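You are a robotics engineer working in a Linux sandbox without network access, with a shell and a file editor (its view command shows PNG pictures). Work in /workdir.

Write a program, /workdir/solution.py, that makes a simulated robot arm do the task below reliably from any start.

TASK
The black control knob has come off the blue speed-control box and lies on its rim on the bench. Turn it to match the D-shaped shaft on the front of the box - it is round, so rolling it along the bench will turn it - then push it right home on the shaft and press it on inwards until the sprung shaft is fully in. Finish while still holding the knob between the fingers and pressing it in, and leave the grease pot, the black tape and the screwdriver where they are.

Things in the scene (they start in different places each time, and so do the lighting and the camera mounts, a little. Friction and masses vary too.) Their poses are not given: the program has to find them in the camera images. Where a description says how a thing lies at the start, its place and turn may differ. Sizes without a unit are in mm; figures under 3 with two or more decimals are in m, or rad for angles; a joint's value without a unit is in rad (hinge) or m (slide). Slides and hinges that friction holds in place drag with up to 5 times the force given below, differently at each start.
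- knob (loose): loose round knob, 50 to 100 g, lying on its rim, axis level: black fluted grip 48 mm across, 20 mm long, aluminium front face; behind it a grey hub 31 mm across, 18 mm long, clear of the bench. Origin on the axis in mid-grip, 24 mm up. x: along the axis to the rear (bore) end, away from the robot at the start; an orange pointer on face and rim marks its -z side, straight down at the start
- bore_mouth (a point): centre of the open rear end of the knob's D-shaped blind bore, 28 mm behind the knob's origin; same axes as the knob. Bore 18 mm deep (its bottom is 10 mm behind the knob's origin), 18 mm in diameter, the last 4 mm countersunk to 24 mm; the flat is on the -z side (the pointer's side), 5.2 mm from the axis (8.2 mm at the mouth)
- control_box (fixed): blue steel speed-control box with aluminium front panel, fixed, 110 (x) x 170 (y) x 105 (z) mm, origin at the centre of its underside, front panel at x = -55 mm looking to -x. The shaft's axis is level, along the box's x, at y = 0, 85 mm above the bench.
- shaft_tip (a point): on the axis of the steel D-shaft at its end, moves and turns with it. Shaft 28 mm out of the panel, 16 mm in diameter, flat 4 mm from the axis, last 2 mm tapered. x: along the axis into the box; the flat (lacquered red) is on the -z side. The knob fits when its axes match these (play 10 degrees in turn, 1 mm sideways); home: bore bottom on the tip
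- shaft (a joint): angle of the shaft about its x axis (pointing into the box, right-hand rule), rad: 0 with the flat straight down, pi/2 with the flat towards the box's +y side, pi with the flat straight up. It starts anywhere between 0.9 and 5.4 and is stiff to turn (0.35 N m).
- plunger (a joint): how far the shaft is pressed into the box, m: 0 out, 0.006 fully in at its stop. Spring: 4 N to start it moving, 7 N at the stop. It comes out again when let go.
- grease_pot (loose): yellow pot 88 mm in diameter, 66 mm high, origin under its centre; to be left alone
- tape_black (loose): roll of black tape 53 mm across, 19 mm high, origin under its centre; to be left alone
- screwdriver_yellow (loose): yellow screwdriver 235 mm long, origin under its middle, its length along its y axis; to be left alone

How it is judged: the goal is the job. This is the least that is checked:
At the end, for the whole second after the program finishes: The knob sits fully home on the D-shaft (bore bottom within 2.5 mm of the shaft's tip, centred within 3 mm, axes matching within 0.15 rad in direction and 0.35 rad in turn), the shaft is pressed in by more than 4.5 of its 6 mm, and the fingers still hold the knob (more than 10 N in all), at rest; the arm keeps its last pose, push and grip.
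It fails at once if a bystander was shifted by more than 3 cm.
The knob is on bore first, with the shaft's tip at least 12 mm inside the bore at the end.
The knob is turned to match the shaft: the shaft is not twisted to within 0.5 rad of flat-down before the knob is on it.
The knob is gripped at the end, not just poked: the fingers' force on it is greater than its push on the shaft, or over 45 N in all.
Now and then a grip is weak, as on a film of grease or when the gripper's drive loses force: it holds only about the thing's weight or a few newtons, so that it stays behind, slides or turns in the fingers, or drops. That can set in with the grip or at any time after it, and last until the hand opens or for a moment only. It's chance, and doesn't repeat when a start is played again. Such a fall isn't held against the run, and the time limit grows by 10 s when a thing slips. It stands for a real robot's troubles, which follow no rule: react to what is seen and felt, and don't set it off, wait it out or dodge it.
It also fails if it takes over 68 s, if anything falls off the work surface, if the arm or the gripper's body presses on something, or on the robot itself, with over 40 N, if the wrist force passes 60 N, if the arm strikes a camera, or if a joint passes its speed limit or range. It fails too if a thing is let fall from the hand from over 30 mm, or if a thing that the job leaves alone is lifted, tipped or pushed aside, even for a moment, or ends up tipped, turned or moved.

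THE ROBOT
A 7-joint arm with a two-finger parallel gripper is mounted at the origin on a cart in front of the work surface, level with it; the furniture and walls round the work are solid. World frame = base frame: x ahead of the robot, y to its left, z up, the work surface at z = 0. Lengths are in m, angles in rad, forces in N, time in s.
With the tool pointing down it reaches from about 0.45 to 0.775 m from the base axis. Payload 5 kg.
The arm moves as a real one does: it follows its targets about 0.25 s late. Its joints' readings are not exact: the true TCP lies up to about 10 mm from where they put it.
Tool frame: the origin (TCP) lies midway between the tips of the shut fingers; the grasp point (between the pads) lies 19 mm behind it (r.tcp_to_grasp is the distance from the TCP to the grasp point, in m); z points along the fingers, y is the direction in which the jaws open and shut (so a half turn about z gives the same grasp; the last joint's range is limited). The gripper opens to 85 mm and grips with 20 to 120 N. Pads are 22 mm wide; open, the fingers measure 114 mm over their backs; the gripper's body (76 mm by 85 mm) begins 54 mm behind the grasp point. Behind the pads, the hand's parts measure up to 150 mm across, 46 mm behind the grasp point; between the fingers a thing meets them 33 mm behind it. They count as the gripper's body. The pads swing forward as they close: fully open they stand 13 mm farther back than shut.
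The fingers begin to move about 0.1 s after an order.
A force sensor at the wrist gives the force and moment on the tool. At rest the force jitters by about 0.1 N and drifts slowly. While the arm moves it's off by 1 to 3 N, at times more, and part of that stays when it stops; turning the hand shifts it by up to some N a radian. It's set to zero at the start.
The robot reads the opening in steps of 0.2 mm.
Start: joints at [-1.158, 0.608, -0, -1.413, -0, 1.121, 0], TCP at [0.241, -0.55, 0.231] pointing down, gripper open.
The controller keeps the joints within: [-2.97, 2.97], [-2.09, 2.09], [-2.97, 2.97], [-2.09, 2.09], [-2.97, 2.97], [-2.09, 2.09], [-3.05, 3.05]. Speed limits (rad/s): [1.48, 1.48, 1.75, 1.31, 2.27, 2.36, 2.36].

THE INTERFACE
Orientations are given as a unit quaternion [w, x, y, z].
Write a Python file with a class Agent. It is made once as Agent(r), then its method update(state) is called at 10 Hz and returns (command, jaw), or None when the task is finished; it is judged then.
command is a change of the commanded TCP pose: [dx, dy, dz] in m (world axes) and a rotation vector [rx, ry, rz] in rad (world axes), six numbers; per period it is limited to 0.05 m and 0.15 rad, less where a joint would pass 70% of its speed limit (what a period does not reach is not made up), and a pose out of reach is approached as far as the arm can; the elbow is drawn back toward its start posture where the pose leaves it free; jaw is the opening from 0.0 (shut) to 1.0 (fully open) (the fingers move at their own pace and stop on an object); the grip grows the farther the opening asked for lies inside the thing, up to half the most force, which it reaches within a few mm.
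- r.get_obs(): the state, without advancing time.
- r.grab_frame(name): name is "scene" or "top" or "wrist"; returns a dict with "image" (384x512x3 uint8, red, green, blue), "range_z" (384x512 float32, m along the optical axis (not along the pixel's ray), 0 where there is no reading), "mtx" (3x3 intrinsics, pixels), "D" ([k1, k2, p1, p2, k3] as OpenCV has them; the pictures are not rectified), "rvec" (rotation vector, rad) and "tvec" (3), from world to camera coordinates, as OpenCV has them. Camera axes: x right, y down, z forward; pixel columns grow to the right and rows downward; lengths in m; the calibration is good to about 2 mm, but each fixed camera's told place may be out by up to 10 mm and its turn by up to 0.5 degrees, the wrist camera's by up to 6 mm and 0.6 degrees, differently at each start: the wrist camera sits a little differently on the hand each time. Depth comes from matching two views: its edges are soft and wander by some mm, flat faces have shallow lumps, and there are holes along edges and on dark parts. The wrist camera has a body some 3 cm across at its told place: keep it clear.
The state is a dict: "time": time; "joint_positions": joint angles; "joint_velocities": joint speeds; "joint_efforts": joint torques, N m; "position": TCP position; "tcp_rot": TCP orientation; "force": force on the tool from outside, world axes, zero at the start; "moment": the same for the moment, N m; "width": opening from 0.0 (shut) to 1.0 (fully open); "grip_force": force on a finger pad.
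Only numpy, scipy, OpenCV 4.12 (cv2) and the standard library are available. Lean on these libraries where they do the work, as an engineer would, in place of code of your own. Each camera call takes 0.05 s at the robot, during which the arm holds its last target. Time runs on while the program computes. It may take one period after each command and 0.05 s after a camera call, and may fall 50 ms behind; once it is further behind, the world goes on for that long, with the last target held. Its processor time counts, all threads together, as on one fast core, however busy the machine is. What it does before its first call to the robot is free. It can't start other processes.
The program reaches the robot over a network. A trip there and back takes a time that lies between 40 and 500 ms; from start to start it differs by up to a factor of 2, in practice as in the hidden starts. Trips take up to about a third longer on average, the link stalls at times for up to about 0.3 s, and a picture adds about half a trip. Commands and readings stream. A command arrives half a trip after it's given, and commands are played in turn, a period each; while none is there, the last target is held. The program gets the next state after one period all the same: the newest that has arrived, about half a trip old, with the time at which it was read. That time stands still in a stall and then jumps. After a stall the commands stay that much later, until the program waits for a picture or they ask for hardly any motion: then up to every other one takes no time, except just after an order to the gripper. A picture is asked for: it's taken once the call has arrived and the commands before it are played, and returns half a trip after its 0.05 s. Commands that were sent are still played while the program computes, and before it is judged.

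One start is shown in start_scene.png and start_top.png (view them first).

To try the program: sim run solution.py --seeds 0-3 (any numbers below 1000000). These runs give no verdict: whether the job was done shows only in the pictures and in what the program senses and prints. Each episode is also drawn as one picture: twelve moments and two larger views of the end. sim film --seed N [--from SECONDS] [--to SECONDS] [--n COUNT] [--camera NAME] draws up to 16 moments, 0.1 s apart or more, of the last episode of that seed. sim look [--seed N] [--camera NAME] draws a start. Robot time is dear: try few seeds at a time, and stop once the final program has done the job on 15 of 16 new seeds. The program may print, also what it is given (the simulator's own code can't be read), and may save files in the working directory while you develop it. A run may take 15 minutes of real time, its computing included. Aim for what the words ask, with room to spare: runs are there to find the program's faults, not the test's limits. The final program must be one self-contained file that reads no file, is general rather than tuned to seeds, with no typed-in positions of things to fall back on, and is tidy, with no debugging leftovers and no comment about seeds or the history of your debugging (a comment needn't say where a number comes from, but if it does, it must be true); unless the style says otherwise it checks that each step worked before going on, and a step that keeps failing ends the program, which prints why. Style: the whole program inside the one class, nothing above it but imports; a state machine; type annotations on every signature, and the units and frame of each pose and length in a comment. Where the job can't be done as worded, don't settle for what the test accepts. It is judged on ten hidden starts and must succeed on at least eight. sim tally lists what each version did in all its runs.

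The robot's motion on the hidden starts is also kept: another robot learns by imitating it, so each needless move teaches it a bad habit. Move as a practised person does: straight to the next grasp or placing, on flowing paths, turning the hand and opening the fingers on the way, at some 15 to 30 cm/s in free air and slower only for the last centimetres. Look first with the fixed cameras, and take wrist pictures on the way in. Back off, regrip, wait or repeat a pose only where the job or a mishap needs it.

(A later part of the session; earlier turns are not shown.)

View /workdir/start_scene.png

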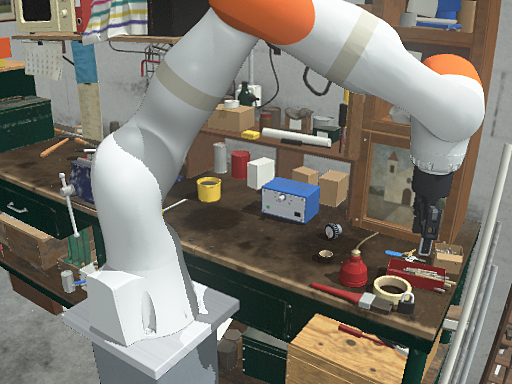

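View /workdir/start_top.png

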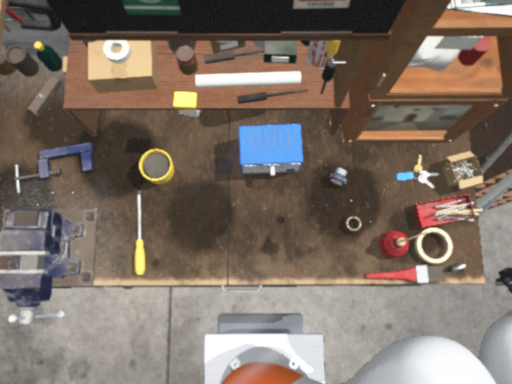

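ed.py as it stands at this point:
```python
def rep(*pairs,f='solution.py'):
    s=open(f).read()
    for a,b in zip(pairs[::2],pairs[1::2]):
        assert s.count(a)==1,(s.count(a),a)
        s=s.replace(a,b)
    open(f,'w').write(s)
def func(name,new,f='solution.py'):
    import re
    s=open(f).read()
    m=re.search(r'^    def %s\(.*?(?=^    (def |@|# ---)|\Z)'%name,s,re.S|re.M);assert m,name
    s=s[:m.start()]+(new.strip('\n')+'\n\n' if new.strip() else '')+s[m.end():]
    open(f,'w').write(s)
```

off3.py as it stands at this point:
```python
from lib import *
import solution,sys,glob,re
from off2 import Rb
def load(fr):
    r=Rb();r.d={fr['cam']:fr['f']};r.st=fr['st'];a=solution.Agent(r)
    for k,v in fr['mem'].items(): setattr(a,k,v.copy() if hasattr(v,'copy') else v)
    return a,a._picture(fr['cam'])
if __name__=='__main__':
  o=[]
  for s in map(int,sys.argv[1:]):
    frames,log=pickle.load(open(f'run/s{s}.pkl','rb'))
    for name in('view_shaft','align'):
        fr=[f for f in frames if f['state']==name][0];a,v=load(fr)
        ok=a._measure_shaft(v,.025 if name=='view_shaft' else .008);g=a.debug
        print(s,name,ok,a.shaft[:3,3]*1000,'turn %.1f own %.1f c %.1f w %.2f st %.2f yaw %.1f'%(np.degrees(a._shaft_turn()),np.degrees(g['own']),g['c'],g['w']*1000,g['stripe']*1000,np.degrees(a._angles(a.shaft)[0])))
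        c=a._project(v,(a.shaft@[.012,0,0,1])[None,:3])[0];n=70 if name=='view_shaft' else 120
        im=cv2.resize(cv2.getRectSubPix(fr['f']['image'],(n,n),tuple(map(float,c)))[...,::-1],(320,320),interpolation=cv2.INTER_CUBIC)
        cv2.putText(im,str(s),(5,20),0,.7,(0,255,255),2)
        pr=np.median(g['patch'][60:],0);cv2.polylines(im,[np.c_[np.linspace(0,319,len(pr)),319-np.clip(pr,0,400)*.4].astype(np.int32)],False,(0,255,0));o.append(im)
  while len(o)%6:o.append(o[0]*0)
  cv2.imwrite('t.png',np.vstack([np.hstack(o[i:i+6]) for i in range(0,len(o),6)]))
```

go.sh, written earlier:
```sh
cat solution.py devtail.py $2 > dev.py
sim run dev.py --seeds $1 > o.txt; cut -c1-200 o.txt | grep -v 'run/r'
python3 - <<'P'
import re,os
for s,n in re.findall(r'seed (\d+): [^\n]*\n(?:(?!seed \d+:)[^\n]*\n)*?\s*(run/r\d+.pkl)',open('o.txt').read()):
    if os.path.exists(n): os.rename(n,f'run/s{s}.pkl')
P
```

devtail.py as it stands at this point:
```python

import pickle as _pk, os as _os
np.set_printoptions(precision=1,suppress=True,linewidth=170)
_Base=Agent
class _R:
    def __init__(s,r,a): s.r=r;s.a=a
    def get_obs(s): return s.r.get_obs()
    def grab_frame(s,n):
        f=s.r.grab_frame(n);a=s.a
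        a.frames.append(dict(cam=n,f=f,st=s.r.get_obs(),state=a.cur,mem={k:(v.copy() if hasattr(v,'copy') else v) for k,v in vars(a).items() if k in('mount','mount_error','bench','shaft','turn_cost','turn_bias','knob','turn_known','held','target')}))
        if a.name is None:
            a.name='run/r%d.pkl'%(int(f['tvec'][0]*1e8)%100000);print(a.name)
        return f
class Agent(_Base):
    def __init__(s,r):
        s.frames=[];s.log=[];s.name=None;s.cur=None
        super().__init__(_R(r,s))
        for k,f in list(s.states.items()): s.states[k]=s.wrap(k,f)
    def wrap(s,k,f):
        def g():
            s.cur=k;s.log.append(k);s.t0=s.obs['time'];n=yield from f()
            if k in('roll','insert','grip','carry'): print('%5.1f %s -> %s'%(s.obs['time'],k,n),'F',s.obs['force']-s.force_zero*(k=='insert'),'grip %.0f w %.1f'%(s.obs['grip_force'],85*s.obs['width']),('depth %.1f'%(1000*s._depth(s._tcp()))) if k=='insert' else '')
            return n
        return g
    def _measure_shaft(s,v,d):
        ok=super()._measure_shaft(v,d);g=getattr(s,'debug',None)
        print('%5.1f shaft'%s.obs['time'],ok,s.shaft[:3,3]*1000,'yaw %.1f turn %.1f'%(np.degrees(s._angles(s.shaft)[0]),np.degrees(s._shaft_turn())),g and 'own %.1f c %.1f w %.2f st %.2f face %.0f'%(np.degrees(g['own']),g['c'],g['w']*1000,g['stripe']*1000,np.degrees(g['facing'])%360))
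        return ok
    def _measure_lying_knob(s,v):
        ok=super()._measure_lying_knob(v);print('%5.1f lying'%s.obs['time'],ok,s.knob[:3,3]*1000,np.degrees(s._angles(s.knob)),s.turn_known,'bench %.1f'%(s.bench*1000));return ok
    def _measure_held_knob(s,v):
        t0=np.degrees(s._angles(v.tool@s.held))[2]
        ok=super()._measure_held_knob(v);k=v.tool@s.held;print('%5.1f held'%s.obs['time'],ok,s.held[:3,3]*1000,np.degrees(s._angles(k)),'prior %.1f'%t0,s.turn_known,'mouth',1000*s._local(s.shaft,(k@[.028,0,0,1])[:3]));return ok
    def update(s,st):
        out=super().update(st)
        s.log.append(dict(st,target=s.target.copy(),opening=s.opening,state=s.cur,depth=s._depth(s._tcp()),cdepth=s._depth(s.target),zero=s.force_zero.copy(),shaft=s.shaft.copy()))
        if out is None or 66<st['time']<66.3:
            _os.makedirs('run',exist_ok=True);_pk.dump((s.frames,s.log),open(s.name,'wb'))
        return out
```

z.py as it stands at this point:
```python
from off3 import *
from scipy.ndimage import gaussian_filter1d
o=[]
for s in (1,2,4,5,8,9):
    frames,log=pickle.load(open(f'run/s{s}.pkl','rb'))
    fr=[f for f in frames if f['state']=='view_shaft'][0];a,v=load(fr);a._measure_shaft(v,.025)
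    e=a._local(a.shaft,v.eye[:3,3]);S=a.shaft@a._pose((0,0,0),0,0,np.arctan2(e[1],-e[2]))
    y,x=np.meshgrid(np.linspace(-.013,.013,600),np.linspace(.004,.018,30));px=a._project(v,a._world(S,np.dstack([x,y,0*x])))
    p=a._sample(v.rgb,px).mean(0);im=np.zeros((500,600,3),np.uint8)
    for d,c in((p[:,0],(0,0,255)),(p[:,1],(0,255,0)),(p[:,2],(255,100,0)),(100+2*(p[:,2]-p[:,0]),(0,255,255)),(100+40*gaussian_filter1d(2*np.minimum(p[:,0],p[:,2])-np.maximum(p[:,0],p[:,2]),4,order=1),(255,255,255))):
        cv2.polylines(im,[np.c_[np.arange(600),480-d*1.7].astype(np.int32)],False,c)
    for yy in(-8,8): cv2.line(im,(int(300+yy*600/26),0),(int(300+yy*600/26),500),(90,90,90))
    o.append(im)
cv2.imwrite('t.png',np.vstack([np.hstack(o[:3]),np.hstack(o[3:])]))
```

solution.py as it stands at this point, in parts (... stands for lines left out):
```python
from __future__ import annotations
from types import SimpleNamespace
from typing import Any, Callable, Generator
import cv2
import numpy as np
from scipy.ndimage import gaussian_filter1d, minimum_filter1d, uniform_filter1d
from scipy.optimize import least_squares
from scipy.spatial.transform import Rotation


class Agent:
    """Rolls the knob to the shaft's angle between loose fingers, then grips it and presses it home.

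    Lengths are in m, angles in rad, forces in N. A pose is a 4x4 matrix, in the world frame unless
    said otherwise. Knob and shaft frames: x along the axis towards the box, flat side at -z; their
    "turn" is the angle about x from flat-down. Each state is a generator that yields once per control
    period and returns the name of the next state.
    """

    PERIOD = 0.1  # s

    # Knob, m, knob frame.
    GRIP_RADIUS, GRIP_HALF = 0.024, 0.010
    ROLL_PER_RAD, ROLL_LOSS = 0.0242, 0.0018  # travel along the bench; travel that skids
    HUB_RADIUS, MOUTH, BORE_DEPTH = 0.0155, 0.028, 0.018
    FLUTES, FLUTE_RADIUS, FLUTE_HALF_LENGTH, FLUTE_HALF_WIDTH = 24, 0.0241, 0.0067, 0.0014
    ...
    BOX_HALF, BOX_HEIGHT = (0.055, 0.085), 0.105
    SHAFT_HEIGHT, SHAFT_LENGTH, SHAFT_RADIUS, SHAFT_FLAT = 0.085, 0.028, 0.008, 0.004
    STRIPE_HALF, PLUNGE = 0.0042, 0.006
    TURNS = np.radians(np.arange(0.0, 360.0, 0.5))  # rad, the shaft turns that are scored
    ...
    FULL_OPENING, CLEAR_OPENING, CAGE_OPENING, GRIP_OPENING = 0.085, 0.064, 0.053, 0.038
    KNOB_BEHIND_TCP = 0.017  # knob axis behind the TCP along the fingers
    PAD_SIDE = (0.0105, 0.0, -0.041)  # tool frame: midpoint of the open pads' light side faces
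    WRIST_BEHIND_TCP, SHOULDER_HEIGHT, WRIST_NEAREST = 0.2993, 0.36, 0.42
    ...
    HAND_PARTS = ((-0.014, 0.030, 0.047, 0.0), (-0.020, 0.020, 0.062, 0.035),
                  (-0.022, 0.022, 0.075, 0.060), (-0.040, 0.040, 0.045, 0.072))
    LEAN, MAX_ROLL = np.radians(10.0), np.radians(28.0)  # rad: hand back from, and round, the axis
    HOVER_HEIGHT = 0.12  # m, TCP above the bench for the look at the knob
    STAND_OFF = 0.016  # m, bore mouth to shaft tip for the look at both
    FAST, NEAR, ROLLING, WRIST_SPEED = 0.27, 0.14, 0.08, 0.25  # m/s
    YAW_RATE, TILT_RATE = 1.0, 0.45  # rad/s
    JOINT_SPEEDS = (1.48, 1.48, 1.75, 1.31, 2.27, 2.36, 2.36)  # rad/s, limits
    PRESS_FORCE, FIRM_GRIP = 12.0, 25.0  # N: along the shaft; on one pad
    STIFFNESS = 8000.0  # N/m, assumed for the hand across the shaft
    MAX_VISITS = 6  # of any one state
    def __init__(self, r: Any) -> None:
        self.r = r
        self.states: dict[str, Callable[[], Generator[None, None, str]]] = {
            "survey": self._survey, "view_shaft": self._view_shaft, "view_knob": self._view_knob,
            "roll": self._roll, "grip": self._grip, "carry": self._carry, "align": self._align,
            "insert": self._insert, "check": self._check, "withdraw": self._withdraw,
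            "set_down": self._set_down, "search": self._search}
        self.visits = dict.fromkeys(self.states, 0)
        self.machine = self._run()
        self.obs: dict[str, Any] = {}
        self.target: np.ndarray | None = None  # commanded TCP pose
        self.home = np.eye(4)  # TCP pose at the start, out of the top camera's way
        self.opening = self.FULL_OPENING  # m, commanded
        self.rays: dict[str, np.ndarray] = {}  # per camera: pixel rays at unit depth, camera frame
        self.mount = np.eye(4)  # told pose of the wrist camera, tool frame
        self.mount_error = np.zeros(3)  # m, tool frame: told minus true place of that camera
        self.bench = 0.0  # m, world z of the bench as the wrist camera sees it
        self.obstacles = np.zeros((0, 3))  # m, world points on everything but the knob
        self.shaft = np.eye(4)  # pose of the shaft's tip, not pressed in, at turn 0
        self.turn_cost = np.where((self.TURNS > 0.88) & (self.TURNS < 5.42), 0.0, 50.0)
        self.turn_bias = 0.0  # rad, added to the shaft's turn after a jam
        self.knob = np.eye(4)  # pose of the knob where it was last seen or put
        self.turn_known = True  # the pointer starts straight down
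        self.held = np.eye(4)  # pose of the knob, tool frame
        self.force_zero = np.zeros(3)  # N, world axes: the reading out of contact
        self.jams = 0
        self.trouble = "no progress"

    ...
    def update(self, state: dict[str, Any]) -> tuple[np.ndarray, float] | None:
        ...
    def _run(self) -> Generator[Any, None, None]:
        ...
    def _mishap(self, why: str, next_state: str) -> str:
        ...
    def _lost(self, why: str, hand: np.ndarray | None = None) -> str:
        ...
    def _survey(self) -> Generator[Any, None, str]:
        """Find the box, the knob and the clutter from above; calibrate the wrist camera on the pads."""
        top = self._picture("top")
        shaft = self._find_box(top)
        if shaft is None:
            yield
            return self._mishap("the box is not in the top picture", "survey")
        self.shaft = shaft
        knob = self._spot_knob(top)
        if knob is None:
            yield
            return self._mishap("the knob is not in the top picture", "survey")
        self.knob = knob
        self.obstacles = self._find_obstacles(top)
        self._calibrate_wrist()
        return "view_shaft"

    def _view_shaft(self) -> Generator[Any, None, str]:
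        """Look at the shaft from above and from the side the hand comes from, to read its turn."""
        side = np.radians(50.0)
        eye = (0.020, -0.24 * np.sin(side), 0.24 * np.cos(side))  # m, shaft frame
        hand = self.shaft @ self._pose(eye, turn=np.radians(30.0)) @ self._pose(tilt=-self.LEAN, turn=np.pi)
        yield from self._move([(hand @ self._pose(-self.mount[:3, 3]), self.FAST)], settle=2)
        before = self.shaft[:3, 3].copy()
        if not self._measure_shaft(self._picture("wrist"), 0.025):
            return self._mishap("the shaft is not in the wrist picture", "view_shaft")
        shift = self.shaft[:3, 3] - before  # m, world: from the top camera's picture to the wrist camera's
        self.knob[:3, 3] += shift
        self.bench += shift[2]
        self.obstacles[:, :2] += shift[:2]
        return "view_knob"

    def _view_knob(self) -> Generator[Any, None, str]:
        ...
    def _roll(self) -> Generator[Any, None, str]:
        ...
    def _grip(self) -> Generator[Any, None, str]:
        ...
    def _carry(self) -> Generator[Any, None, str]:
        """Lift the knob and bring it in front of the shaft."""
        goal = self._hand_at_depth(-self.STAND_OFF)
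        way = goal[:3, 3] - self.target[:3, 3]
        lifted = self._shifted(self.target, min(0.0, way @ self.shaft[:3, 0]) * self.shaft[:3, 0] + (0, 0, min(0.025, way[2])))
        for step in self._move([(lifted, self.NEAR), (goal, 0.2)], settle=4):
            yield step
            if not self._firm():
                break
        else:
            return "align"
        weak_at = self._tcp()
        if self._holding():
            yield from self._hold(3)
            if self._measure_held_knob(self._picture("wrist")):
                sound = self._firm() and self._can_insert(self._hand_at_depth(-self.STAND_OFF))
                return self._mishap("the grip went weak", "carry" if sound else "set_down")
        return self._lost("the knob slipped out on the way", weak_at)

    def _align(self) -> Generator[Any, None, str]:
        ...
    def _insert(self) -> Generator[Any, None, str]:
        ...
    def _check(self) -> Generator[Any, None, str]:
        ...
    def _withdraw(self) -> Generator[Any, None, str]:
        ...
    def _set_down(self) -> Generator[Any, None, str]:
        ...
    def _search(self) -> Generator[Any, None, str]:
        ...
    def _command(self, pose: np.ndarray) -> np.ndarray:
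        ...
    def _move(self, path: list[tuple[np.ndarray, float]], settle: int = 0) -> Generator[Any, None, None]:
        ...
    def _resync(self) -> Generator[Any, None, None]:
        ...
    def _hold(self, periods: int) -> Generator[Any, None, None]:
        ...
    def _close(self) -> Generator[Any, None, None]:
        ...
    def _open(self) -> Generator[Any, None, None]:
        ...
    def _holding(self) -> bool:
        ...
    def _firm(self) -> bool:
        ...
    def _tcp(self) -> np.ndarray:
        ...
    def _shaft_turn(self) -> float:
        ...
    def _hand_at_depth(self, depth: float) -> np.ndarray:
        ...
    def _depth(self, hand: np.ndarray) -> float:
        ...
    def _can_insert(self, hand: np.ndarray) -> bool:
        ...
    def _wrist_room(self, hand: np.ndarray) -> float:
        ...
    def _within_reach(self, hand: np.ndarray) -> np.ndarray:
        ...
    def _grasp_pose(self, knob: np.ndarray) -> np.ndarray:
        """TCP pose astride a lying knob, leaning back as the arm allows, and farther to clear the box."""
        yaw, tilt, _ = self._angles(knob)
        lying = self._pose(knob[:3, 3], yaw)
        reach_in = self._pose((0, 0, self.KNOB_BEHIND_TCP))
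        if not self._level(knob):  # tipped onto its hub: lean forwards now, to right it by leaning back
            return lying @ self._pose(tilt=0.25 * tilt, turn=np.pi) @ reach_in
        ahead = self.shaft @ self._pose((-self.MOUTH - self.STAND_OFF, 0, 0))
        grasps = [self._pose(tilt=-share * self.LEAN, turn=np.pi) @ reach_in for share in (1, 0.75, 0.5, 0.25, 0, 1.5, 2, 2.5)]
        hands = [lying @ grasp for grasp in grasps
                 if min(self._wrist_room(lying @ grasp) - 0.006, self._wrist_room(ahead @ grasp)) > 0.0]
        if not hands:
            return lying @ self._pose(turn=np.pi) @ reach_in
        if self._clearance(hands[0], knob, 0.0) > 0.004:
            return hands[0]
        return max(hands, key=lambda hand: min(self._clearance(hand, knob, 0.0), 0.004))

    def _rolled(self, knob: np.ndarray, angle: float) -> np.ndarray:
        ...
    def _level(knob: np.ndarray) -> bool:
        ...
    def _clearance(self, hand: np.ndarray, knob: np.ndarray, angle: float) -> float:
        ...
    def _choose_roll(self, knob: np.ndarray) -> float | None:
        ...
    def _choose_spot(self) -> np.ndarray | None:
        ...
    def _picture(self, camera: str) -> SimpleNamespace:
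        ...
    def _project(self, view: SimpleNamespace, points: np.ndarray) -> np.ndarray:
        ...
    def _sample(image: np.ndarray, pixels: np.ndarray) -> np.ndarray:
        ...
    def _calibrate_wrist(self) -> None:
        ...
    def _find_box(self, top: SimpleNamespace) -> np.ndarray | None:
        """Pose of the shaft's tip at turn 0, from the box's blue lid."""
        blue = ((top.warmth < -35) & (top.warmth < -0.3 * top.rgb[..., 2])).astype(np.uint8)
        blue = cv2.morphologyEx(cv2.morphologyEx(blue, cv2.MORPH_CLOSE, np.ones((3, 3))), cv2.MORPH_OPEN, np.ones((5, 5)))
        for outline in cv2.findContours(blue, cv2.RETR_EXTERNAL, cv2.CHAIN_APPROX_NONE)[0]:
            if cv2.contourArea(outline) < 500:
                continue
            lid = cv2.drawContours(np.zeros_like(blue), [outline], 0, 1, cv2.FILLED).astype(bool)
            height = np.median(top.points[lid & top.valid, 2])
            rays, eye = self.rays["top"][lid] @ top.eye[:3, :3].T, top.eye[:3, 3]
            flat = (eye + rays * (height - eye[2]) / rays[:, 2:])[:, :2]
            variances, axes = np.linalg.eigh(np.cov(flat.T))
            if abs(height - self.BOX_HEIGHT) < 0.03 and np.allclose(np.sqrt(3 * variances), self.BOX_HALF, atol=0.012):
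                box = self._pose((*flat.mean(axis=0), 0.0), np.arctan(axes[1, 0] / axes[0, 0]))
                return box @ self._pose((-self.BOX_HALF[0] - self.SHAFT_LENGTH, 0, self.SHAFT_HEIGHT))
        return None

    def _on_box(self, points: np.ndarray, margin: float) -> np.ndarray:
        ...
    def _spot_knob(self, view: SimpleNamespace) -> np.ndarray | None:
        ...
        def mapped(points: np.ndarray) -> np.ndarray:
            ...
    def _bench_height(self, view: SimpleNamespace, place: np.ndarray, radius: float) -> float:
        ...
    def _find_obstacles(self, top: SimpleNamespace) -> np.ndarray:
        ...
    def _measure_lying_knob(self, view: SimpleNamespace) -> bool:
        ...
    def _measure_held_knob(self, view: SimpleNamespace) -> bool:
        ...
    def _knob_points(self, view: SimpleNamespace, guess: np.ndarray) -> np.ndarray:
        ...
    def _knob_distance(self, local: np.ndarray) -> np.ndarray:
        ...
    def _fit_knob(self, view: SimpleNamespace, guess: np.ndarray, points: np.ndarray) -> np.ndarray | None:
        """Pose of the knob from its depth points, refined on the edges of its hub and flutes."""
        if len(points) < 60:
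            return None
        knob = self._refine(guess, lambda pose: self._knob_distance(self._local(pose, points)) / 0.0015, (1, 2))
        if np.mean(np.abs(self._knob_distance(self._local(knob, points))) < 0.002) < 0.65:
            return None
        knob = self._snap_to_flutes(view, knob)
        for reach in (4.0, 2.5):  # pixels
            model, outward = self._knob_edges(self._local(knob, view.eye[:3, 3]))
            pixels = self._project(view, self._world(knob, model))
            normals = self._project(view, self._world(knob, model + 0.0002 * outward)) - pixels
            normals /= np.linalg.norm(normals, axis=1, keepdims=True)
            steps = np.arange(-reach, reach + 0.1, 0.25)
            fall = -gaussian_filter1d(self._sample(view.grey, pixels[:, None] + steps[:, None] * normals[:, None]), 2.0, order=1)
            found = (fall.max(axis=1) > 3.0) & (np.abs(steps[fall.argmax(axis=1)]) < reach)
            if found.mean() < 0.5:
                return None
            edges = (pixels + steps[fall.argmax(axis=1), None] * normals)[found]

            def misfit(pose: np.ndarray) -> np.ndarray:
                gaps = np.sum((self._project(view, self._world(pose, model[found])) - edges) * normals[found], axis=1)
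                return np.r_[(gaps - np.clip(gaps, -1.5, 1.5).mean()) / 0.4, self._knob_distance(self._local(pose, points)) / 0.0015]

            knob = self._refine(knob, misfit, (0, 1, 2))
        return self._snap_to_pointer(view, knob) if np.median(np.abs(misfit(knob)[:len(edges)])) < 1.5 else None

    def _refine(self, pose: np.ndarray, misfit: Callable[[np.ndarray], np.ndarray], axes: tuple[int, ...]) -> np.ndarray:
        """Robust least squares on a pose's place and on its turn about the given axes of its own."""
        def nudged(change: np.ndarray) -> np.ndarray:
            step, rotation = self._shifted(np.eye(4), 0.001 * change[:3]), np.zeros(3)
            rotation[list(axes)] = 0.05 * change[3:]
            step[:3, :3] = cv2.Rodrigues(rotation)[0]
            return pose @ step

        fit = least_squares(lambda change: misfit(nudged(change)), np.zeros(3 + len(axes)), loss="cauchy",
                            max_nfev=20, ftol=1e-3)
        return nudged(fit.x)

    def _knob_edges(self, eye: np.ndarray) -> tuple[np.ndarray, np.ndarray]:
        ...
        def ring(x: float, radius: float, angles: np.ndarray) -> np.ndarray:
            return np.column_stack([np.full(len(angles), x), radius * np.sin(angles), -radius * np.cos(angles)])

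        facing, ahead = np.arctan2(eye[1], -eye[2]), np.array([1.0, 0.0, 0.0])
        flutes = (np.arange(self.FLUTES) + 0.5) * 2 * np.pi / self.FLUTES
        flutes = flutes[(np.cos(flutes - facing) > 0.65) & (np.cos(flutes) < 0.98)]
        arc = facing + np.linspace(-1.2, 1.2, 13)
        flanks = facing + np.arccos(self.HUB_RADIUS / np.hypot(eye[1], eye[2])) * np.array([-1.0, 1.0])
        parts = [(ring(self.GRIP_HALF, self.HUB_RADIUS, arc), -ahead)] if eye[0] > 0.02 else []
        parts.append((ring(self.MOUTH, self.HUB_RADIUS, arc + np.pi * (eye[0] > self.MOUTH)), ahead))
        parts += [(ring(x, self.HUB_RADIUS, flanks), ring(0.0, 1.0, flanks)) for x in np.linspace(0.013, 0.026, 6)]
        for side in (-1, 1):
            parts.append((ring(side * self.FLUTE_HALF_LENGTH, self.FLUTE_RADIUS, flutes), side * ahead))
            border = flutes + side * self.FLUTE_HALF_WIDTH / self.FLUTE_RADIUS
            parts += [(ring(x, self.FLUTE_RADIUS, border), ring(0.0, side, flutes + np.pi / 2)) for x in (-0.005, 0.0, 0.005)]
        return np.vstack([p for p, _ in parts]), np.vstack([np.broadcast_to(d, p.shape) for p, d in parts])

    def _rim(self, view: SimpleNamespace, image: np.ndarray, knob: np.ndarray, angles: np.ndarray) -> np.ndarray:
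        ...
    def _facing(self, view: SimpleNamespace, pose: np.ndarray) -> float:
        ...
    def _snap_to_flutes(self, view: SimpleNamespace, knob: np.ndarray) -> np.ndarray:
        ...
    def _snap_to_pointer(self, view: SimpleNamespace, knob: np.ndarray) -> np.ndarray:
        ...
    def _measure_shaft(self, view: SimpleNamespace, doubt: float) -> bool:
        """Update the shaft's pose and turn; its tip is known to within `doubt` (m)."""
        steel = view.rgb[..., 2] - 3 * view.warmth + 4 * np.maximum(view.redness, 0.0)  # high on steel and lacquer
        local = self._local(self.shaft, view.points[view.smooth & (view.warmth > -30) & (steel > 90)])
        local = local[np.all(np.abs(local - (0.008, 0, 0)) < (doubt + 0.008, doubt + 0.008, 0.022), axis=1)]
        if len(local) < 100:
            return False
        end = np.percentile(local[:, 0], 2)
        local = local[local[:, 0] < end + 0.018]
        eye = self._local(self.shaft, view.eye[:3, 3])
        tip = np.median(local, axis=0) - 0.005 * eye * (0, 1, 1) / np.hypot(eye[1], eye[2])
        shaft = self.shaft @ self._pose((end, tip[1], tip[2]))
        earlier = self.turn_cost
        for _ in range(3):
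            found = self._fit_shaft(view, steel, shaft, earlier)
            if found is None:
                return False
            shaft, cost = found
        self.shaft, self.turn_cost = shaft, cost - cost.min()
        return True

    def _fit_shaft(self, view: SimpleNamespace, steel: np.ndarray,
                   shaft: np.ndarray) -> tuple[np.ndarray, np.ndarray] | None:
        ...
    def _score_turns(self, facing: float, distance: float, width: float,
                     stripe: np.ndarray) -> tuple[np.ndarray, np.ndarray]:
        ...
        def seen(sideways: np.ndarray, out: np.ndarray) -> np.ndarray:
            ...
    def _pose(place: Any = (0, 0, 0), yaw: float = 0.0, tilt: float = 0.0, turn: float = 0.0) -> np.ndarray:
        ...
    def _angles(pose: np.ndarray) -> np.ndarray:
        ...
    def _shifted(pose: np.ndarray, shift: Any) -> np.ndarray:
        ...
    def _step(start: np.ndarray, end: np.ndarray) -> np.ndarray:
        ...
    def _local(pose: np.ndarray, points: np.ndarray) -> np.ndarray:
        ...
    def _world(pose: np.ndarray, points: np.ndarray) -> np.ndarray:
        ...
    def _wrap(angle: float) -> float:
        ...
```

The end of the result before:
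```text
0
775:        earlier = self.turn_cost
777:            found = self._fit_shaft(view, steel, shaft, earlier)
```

```bash
cd /workdir; python3 - <<'E'
from ed import *
rep('''        earlier = self.turn_cost
''','',"self._fit_shaft(view, steel, shaft, earlier)","self._fit_shaft(view, steel, shaft)",
"side = np.radians(50.0)","side = np.radians(56.0 - 6.0 * self.visits[\"view_shaft\"])  # a retry sees it against another background",
'''        lifted = self._shifted(self.target, min(0.0, way @ self.shaft[:3, 0]) * self.shaft[:3, 0] + (0, 0, min(0.025, way[2])))
''','''        back = min(0.0, way @ self.shaft[:3, 0]) * self.shaft[:3, 0]  # m, world: out from beside the box
        lifted = self._shifted(self.target, back + (0, 0, min(0.025, way[2])))
''',
'''        grasps = [self._pose(tilt=-share * self.LEAN, turn=np.pi) @ reach_in for share in (1, 0.75, 0.5, 0.25, 0, 1.5, 2, 2.5)]
''','''        grasps = [self._pose(tilt=-share * self.LEAN, turn=np.pi) @ reach_in  # TCP poses, knob frame at turn 0
                  for share in (1, 0.75, 0.5, 0.25, 0, 1.5, 2, 2.5)]
''',
'''        blue = cv2.morphologyEx(cv2.morphologyEx(blue, cv2.MORPH_CLOSE, np.ones((3, 3))), cv2.MORPH_OPEN, np.ones((5, 5)))
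''','''        blue = cv2.morphologyEx(blue, cv2.MORPH_CLOSE, np.ones((3, 3)))
        blue = cv2.morphologyEx(blue, cv2.MORPH_OPEN, np.ones((5, 5)))
''',
'''            fall = -gaussian_filter1d(self._sample(view.grey, pixels[:, None] + steps[:, None] * normals[:, None]), 2.0, order=1)
''','''            profiles = self._sample(view.grey, pixels[:, None] + steps[:, None] * normals[:, None])
            fall = -gaussian_filter1d(profiles, 2.0, order=1)
''',
'''                return np.r_[(gaps - np.clip(gaps, -1.5, 1.5).mean()) / 0.4, self._knob_distance(self._local(pose, points)) / 0.0015]
''','''                spread = np.clip(gaps, -1.5, 1.5).mean()  # pixels: common to all edges, as from overexposure
                return np.r_[(gaps - spread) / 0.4, depth_misfit(pose)]
''',
'''        knob = self._refine(guess, lambda pose: self._knob_distance(self._local(pose, points)) / 0.0015, (1, 2))
        if np.mean(np.abs(self._knob_distance(self._local(knob, points))) < 0.002) < 0.65:
''','''
        def depth_misfit(pose: np.ndarray) -> np.ndarray:
            return self._knob_distance(self._local(pose, points)) / 0.0015

        knob = self._refine(guess, depth_misfit, (1, 2))
        if np.mean(np.abs(depth_misfit(knob)) < 1.35) < 0.65:
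''',
'''    def _refine(self, pose: np.ndarray, misfit: Callable[[np.ndarray], np.ndarray], axes: tuple[int, ...]) -> np.ndarray:''',
'''    def _refine(self, pose: np.ndarray, misfit: Callable[[np.ndarray], np.ndarray],
                axes: tuple[int, ...]) -> np.ndarray:''',
'''            parts += [(ring(x, self.FLUTE_RADIUS, border), ring(0.0, side, flutes + np.pi / 2)) for x in (-0.005, 0.0, 0.005)]
''','''            parts += [(ring(x, self.FLUTE_RADIUS, border), ring(0.0, side, flutes + np.pi / 2))
                      for x in (-0.005, 0.0, 0.005)]
''',
"Callable[[], Generator[None, None, str]]","Callable[[], Generator[Any, None, str]]",
'''Each state is a generator that yields once per control
    period and returns the name of the next state.''','''An insertion "depth" is how far the bore's mouth has
    passed the place of the shaft's unpressed tip. Each state is a generator that yields one command per
    control period (None to hold still) and returns the name of the next state.''',
'''        self.turn_cost = np.where((self.TURNS > 0.88) & (self.TURNS < 5.42), 0.0, 50.0)
''','''        self.turn_cost = np.where((self.TURNS > 0.88) & (self.TURNS < 5.42), 0.0, 50.0)  # misfit of each turn
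''')
rep(",g and 'own %.1f c %.1f w %.2f st %.2f face %.0f'%(np.degrees(g['own']),g['c'],g['w']*1000,g['stripe']*1000,np.degrees(g['facing'])%360))",")",f='devtail.py')
E
awk 'length>120{print NR}' solution.py
python3 - <<'E'
from off3 import *
for s in range(1,16):
    frames,log=pickle.load(open(f'run/s{s}.pkl','rb'));o=[]
    for name in('view_shaft','align'):
      for fr in [f for f in frames if f['state']==name][:1]:
        a,v=load(fr);ok=a._measure_shaft(v,.025 if name=='view_shaft' else .008);o+=[ok,(a.shaft[:3,3]*1000).round(1),round(np.degrees(a._shaft_turn()),1)]
    print(s,*o)
E
cat > f_turn.py <<'E'
_A=Agent
class Agent(_A):
    fired=0
    def _measure_held_knob(s,v):
        if not s.fired: s.fired=1;s.held=s.held@s._pose(turn=np.radians(ERR))
        return super()._measure_held_knob(v)
ERR=15
E
bash go.sh 4-5 f_turn.py
```

```text
1 True [569.8  67.3  90.6] 193.6 True [570.5  71.8  92.8] 193.1
2 True [557.7 -28.1  88.5] 114.5 True [558.2 -23.8  91.2] 121.4
3 True [545.3 -62.1  90.8] 243.9 True [547.2 -57.4  92.3] 242.0
4 True [590.4  15.2  90.6] 277.6 True [591.9  20.   91.9] 276.2
5 True [583.5  65.3  90.1] 78.0 True [583.6  71.   92. ] 64.8
6 True [568.1 -31.6  90.1] 228.8 True [570.3 -27.   91.8] 227.5
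7 True [573.5  86.4  90.7] 258.7 True [574.6  92.3  92.5] 258.5
8 True [560.6  80.8  89.5] 74.6 True [560.3  85.8  92.2] 78.0
9 True [587.  -59.5  90.5] 74.3 True [587.5 -56.5  92.9] 307.2
10 True [590.2 -49.8  91.6] 161.1
11 True [550.2  13.6  87.9] 295.9 True [551.6  19.3  91.2] 296.2
12 True [556.5  98.5  91. ] 283.6
13 True [587.4  76.9  89.4] 287.6 True [587.2  81.6  92.5] 287.8
14 True [585.1 -46.6  90.4] 173.5 True [586.2 -43.9  92.4] 172.5
15 True [578.7  77.8  91.1] 170.9 True [579.3  83.6  92.4] 170.8
seed 4: ran (18.53 s)
  peaks (forces smoothed over 0.04 s; joint_speed as a share of its limit): {'wrist_N': 22.26, 'joint_speed': 0.38}
  printed:
      3.3 shaft True [590.3  15.   90.5] yaw -11.8 turn 276.4
      5.4 lying True [460.6 -36.5  29.2] [10.  -1.2 -0. ] True bench 5.5
      7.1 roll -> grip F [ 2.8 -1.  -0.2] grip 0 w 53.1 
      7.5 grip -> carry F [ 1.5 -2.5  9. ] grip 60 w 46.0 
      8.3 held True [ -0.4   0.1 -15. ] [  8.8   0.5 -67.1] prior -68.6 True mouth [-97.3 -29.5 -40.5]
    8.3 s: the grip went weak -> set_down
      8.3 carry -> set_down F [ 2.4 -0.6 -1. ] grip 13 w 47.2 
     10.3 lying True [460.8  11.4  28.9] [-11.9  -1.1 -67.1] True bench 5.3
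     10.9 roll -> grip F [ 1.8 -0.9 -0. ] grip 0 w 53.1 
     11.2 grip -> carry F [-0.2 -2.5  5.7] grip 60 w 46.0 
     12.6 carry -> align F [ 1.7 -1.  -0.7] grip 61 w 46.0 
     12.8 held True [ -0.1   0.2 -16. ] [-11.5  -0.  -86.4] prior -83.6 True mouth [-17.1  -0.3  -1.6]
     12.8 shaft True [591.9  20.   91.8] yaw -11.9 turn 276.2
     16.8 insert -> check F [-12.4   2.4   6. ] grip 62 w 46.0 depth 24.6
     17.0 held True [ -0.5   0.2 -16. ] [-11.8   0.4 -83.7] prior -83.8 True mouth [24.4 -1.  -0.7]
    Done: the knob is home and pressed in.
seed 5: ran (17.1 s)
  peaks (forces smoothed over 0.04 s; joint_speed as a share of its limit): {'wrist_N': 27.98, 'joint_speed': 0.34}
  printed:
      3.6 shaft True [583.6  65.   90. ] yaw -6.3 turn 75.7
      5.6 lying True [528.6 -99.5  30.5] [-4.2 -0.9 -0.2] True bench 7.2
      7.3 roll -> grip F [-2.  -1.8 -0.6] grip 0 w 53.1 
      7.7 grip -> carry F [-2.8 -0.1  0.1] grip 61 w 46.0 
      9.8 carry -> align F [-1.8 -1.1 -0.6] grip 61 w 46.0 
     10.0 held True [ -0.8   0.1 -15.3] [-6.6 -0.1 90.5] prior 90.7 True mouth [-16.5  -0.9  -1.9]
     10.0 shaft True [583.7  71.   92. ] yaw -6.5 turn 64.9
     11.9 held True [ -0.9   0.1 -15.2] [-6.7  0.1 65.1] prior 65.2 True mouth [-16.1  -0.1  -0.2]
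     11.9 shaft True [582.8  73.1  90.7] yaw -6.7 turn 64.0
     15.4 insert -> check F [-16.    4.2   5.3] grip 62 w 46.0 depth 24.6
     15.6 held True [ -1.    0.1 -15.2] [-6.5 -0.1 63.8] prior 63.9 True mouth [24.6  0.2 -0.4]
    Done: the knob is home and pressed in.
seed 4 drawn, picture: /workdir/pics/film_45_4.png
seed 5 drawn, picture: /workdir/pics/film_45_5.png
2 run
```

```bash
cd /workdir; sed -i 's/ERR=15/ERR=45/' f_turn.py; bash go.sh 13 f_turn.py | grep -v -e ' -> [a-z_]* F' -e drawn; bash go.sh 16-23 | grep -v -e 'roll -> ' -e 'carry -> al' -e drawn
```

```text
seed 13: ran (27.92 s)
  peaks (forces smoothed over 0.04 s; joint_speed as a share of its limit): {'wrist_N': 22.9, 'joint_speed': 0.69}
  printed:
      3.6 shaft True [587.3  76.4  90. ] yaw -6.1 turn 287.5
      6.4 lying True [453.1 170.7  29.6] [-8.9 -1.5 -0. ] True bench 5.6
     10.7 held True [ -1.9   0.1 -16.4] [ -6.2  -0.  -27.3] prior -27.5 True mouth [-18.3   0.6  -0.9]
     10.7 shaft True [587.2  81.5  93. ] yaw -6.8 turn 287.7
    10.7 s: the knob sits badly in the fingers -> set_down
     12.8 lying True [536.7  88.   30.5] [ -7.1  -1.6 -27. ] True bench 7.0
     15.3 held True [ -0.2   0.1 -16.1] [  -6.9   -0.1 -119.8] prior -72.4 True mouth [-16.5   1.4  -3.3]
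     15.3 shaft True [587.1  81.8  93. ] yaw -7.1 turn 287.7
    15.3 s: the knob sits badly in the fingers -> set_down
     17.2 lying True [536.5  88.4  30.5] [  -7.2   -1.6 -119.6] True bench 6.9
     19.5 held True [ -0.7  -0.  -12.6] [ -7.4  -1.  -70.2] prior -72.3 True mouth [-21.8 -18.1 -43.2]
    19.5 s: the grip went weak -> carry
     20.8 held True [ -0.7   0.1 -12.6] [ -7.   -0.1 -72.6] prior -72.3 True mouth [-16.2  -0.1  -0.3]
     20.8 shaft True [587.1  82.1  92.9] yaw -7.3 turn 287.8
     26.4 held True [ -1.1   0.  -12.7] [ -7.5   0.5 -72. ] prior -72.3 True mouth [24.4  0.3 -0.4]
    Done: the knob is home and pressed in.
1 run
seed 16: ran (20.31 s, 0.11 s of it while the program computed)
  peaks (forces smoothed over 0.04 s; joint_speed as a share of its limit): {'wrist_N': 23.7, 'joint_speed': 0.4}
  printed:
      3.4 shaft True [570.3 -13.6  90. ] yaw -4.4 turn 79.2
      5.5 lying True [434.4 -62.6  30.2] [15.2 -0.6 -0.7] True bench 6.6
      7.5 grip -> carry F [-1.1  3.7 21.8] grip 50 w 46.3 
      8.4 held True [ -0.3  -0.  -16. ] [13.9 -0.6 84.8] prior 79.2 True mouth [-88.7 -78.3 -38. ]
    8.4 s: the grip went weak -> set_down
      8.4 carry -> set_down F [ 2.3  1.9 -0.3] grip 7 w 47.4 
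     10.3 lying True [453.3 -94.8  30. ] [-4.5 -0.8 84.9] True bench 6.6
     11.5 grip -> carry F [ 2.1  1.5 -0.6] grip 61 w 46.0 
     13.2 held True [ -0.2   0.  -16. ] [-4.6 -0.2 78.9] prior 79.2 True mouth [-16.5  -0.8  -1.2]
     13.2 shaft True [571.7  -8.1  92.8] yaw -4.6 turn 63.9
     14.5 held True [ -0.2   0.  -15.9] [-4.6  0.  64.3] prior 64.3 True mouth [-16.2  -0.1  -0.3]
     14.5 shaft True [571.6  -6.1  92.2] yaw -4.7 turn 63.4
     18.5 insert -> check F [-12.7   3.2   4.9] grip 62 w 46.0 depth 24.1
     18.8 held True [ -0.3   0.1 -16. ] [-4.6 -0.1 63. ] prior 63.4 True mouth [24.1  0.1 -0.3]
    Done: the knob is home and pressed in.
seed 17: ran (15.29 s, 0.1 s of it while the program computed)
  peaks (forces smoothed over 0.04 s; joint_speed as a share of its limit): {'wrist_N': 23.21, 'joint_speed': 0.59}
  printed:
      3.2 shaft True [584.4 -68.8  89.5] yaw -3.9 turn 241.6
      5.8 lying True [522.  -52.4  30.1] [-12.2  -0.7  -0.5] True bench 6.5
      8.2 grip -> carry F [-1.4 -1.5  0.4] grip 61 w 46.0 
      9.7 held True [ -0.8   0.1 -15.7] [  -4.2   -0.3 -116.3] prior -118.4 True mouth [-16.7   0.9  -1.8]
      9.7 shaft True [585.4 -63.9  92.3] yaw -4.0 turn 240.9
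     13.5 insert -> check F [-14.    0.4   6.9] grip 62 w 46.0 depth 24.5
     13.8 held True [ -1.2  -0.  -15.8] [  -4.3    1.  -119. ] prior -119.2 True mouth [24.1  0.1 -0.7]
    Done: the knob is home and pressed in.
seed 18: ran (15.9 s)
  peaks (forces smoothed over 0.04 s; joint_speed as a share of its limit): {'wrist_N': 23.41, 'joint_speed': 0.47}
  printed:
      3.6 shaft True [564.4  55.4  90.6] yaw -11.9 turn 175.4
      5.7 lying True [502.4  28.8  30.7] [-1.7 -1.2  0.1] True bench 7.3
      8.4 grip -> carry F [ 0.5 -1.8 -0.9] grip 61 w 46.0 
     10.1 held True [ -0.2  -0.  -15.4] [-11.9   0.3 173.9] prior 175.4 True mouth [-15.9  -1.4  -2.2]
     10.1 shaft True [564.5  61.5  92.8] yaw -12.1 turn 175.0
     14.1 insert -> check F [-12.8   3.    5.8] grip 62 w 46.0 depth 24.7
     14.4 held True [ -0.4   0.  -15.4] [-12.    0.  174.8] prior 174.9 True mouth [24.7 -0.1 -0.2]
    Done: the knob is home and pressed in.
seed 19: ran (19.37 s, 0.05 s of it while the program computed)
  peaks (forces smoothed over 0.04 s; joint_speed as a share of its limit): {'wrist_N': 18.91, 'joint_speed': 0.69}
  printed:
      3.8 shaft True [567.2  98.7  90.7] yaw -12.4 turn 128.8
      6.2 lying True [441.6 167.7  29.5] [ 8.2 -1.7  0.4] True bench 6.0
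      8.6 grip -> carry F [-2.9  0.3  9.1] grip 60 w 46.0 
     10.0 held True [ -1.2   0.1 -15.8] [-12.2   0.1 126.7] prior 128.7 True mouth [-18.5   0.1  -2.1]
     10.0 shaft True [566.2 104.4  92.3] yaw -12.6 turn 131.6
     11.7 insert -> check F [ 0.2 -0.2  0.1] grip 5 w 47.4 depth 7.4
     11.9 held True [ -1.6   0.1 -13.4] [-12.8  -2.9 131.5] prior 131.5 True mouth [ 8.6  0.4 -0.9]
    11.9 s: the knob slid in the fingers -> withdraw
     13.3 held True [ -1.6   0.1 -13.2] [-12.9  -2.9 131.6] prior 131.5 True mouth [-15.5   0.5  -1. ]
     13.3 shaft True [566.3 104.   92.6] yaw -12.9 turn 132.0
     17.6 insert -> check F [-12.5   0.4   3.8] grip 62 w 45.8 depth 24.6
     17.9 held True [ -1.7   0.1 -13.3] [-12.7   0.2 131.7] prior 131.8 True mouth [24.6  0.5 -0.1]
    Done: the knob is home and pressed in.
seed 20: ran (14.46 s, 0.11 s of it while the program computed)
  peaks (forces smoothed over 0.04 s; joint_speed as a share of its limit): {'wrist_N': 23.39, 'joint_speed': 0.36}
  printed:
      3.4 shaft True [554.9 -14.4  90.5] yaw 0.7 turn 230.7
      5.3 lying True [501.6 -86.7  30.9] [19.4 -0.8 -0.1] True bench 7.2
      7.8 grip -> carry F [-4.  -5.1  3.1] grip 61 w 46.0 
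      9.2 held True [  1.   -0.2 -14.9] [   0.8    0.3 -129. ] prior -129.3 True mouth [-15.    0.1  -2.5]
      9.2 shaft True [556.7  -9.1  92.4] yaw 0.7 turn 230.0
     12.7 insert -> check F [-13.8  -0.4   6.7] grip 62 w 46.0 depth 24.7
     13.0 held True [  0.6  -0.1 -15.2] [   0.8    0.8 -130.4] prior -129.9 True mouth [24.4 -0.1 -0.5]
    Done: the knob is home and pressed in.
seed 21: ran (17.05 s, 0.11 s of it while the program computed)
  peaks (forces smoothed over 0.04 s; joint_speed as a share of its limit): {'wrist_N': 22.15, 'joint_speed': 0.66}
  printed:
      3.6 shaft True [583.1  33.   89.6] yaw -11.3 turn 298.2
      6.5 lying True [455.8 188.3  29.8] [-1.2 -0.7 -0.1] True bench 6.3
      8.6 grip -> carry F [-0.6  0.1 -0.9] grip 61 w 46.0 
     10.9 held True [ -1.2   0.2 -16.1] [-11.1  -0.1 -60.3] prior -61.9 True mouth [-17.7   0.9  -1.1]
     10.9 shaft True [583.6  38.4  92.4] yaw -11.5 turn 297.5
     15.2 insert -> check F [-13.6   0.2   5.9] grip 62 w 46.0 depth 24.5
     15.5 held True [ -1.3   0.1 -16.1] [-11.7  -0.  -62.4] prior -62.6 True mouth [24.5  0.5 -0.1]
    Done: the knob is home and pressed in.
seed 22: ran (18.44 s, 0.12 s of it while the program computed)
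  peaks (forces smoothed over 0.04 s; joint_speed as a share of its limit): {'wrist_N': 21.89, 'joint_speed': 0.6}
  printed:
      3.2 shaft True [559.9 -72.1  90.4] yaw 4.5 turn 75.2
      6.9 lying True [435.2 212.   30.1] [23.1 -1.8  0.1] True bench 6.4
      9.0 grip -> carry F [-1.4  1.4 11.5] grip 60 w 46.0 
     11.7 held True [ -1.    0.1 -16. ] [ 5.   0.2 72.4] prior 75.2 True mouth [-17.    1.   -1.3]
     11.7 shaft True [561.5 -68.1  92.9] yaw 4.6 turn 62.0
     12.9 held True [ -1.    0.1 -16.1] [ 4.5  0.1 62.2] prior 62.2 True mouth [-16.2   0.3  -0.2]
     12.9 shaft True [561.8 -66.3  92.8] yaw 4.5 turn 62.6
     16.7 insert -> check F [-13.4  -2.    6.3] grip 62 w 46.0 depth 24.3
     16.9 held True [ -1.3   0.2 -16.2] [ 4.2  0.4 62.4] prior 62.5 True mouth [24.1  0.1 -0.4]
    Done: the knob is home and pressed in.
seed 23: ran (18.47 s, 0.1 s of it while the program computed)
  peaks (forces smoothed over 0.04 s; joint_speed as a share of its limit): {'wrist_N': 24.44, 'joint_speed': 0.6}
  printed:
      3.5 shaft True [578.1  38.7  89.8] yaw -11.3 turn 239.4
      6.3 lying True [493.4 154.   30.5] [12.3 -0.6 -0.2] True bench 6.9
      8.7 grip -> carry F [-3.4  2.8 -1.1] grip 61 w 46.0 
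     10.9 held True [ -0.5  -0.1 -15.4] [ -11.4    0.1 -113.7] prior -120.7 True mouth [-16.7   1.1  -1.8]
     10.9 shaft True [579.1  44.9  92. ] yaw -11.4 turn 236.4
     12.0 held True [ -0.5  -0.1 -15.4] [ -11.4    0.  -123.2] prior -123.2 True mouth [-16.2   0.2  -0.3]
     12.0 shaft True [578.7  46.   91.5] yaw -11.5 turn 236.2
     16.7 insert -> check F [-13.8   2.2   5.6] grip 62 w 46.0 depth 24.7
     17.0 held True [ -0.7  -0.2 -15.4] [ -11.6    0.1 -123.7] prior -123.9 True mouth [24.6  0.3 -0.2]
    Done: the knob is home and pressed in.
8 run
```

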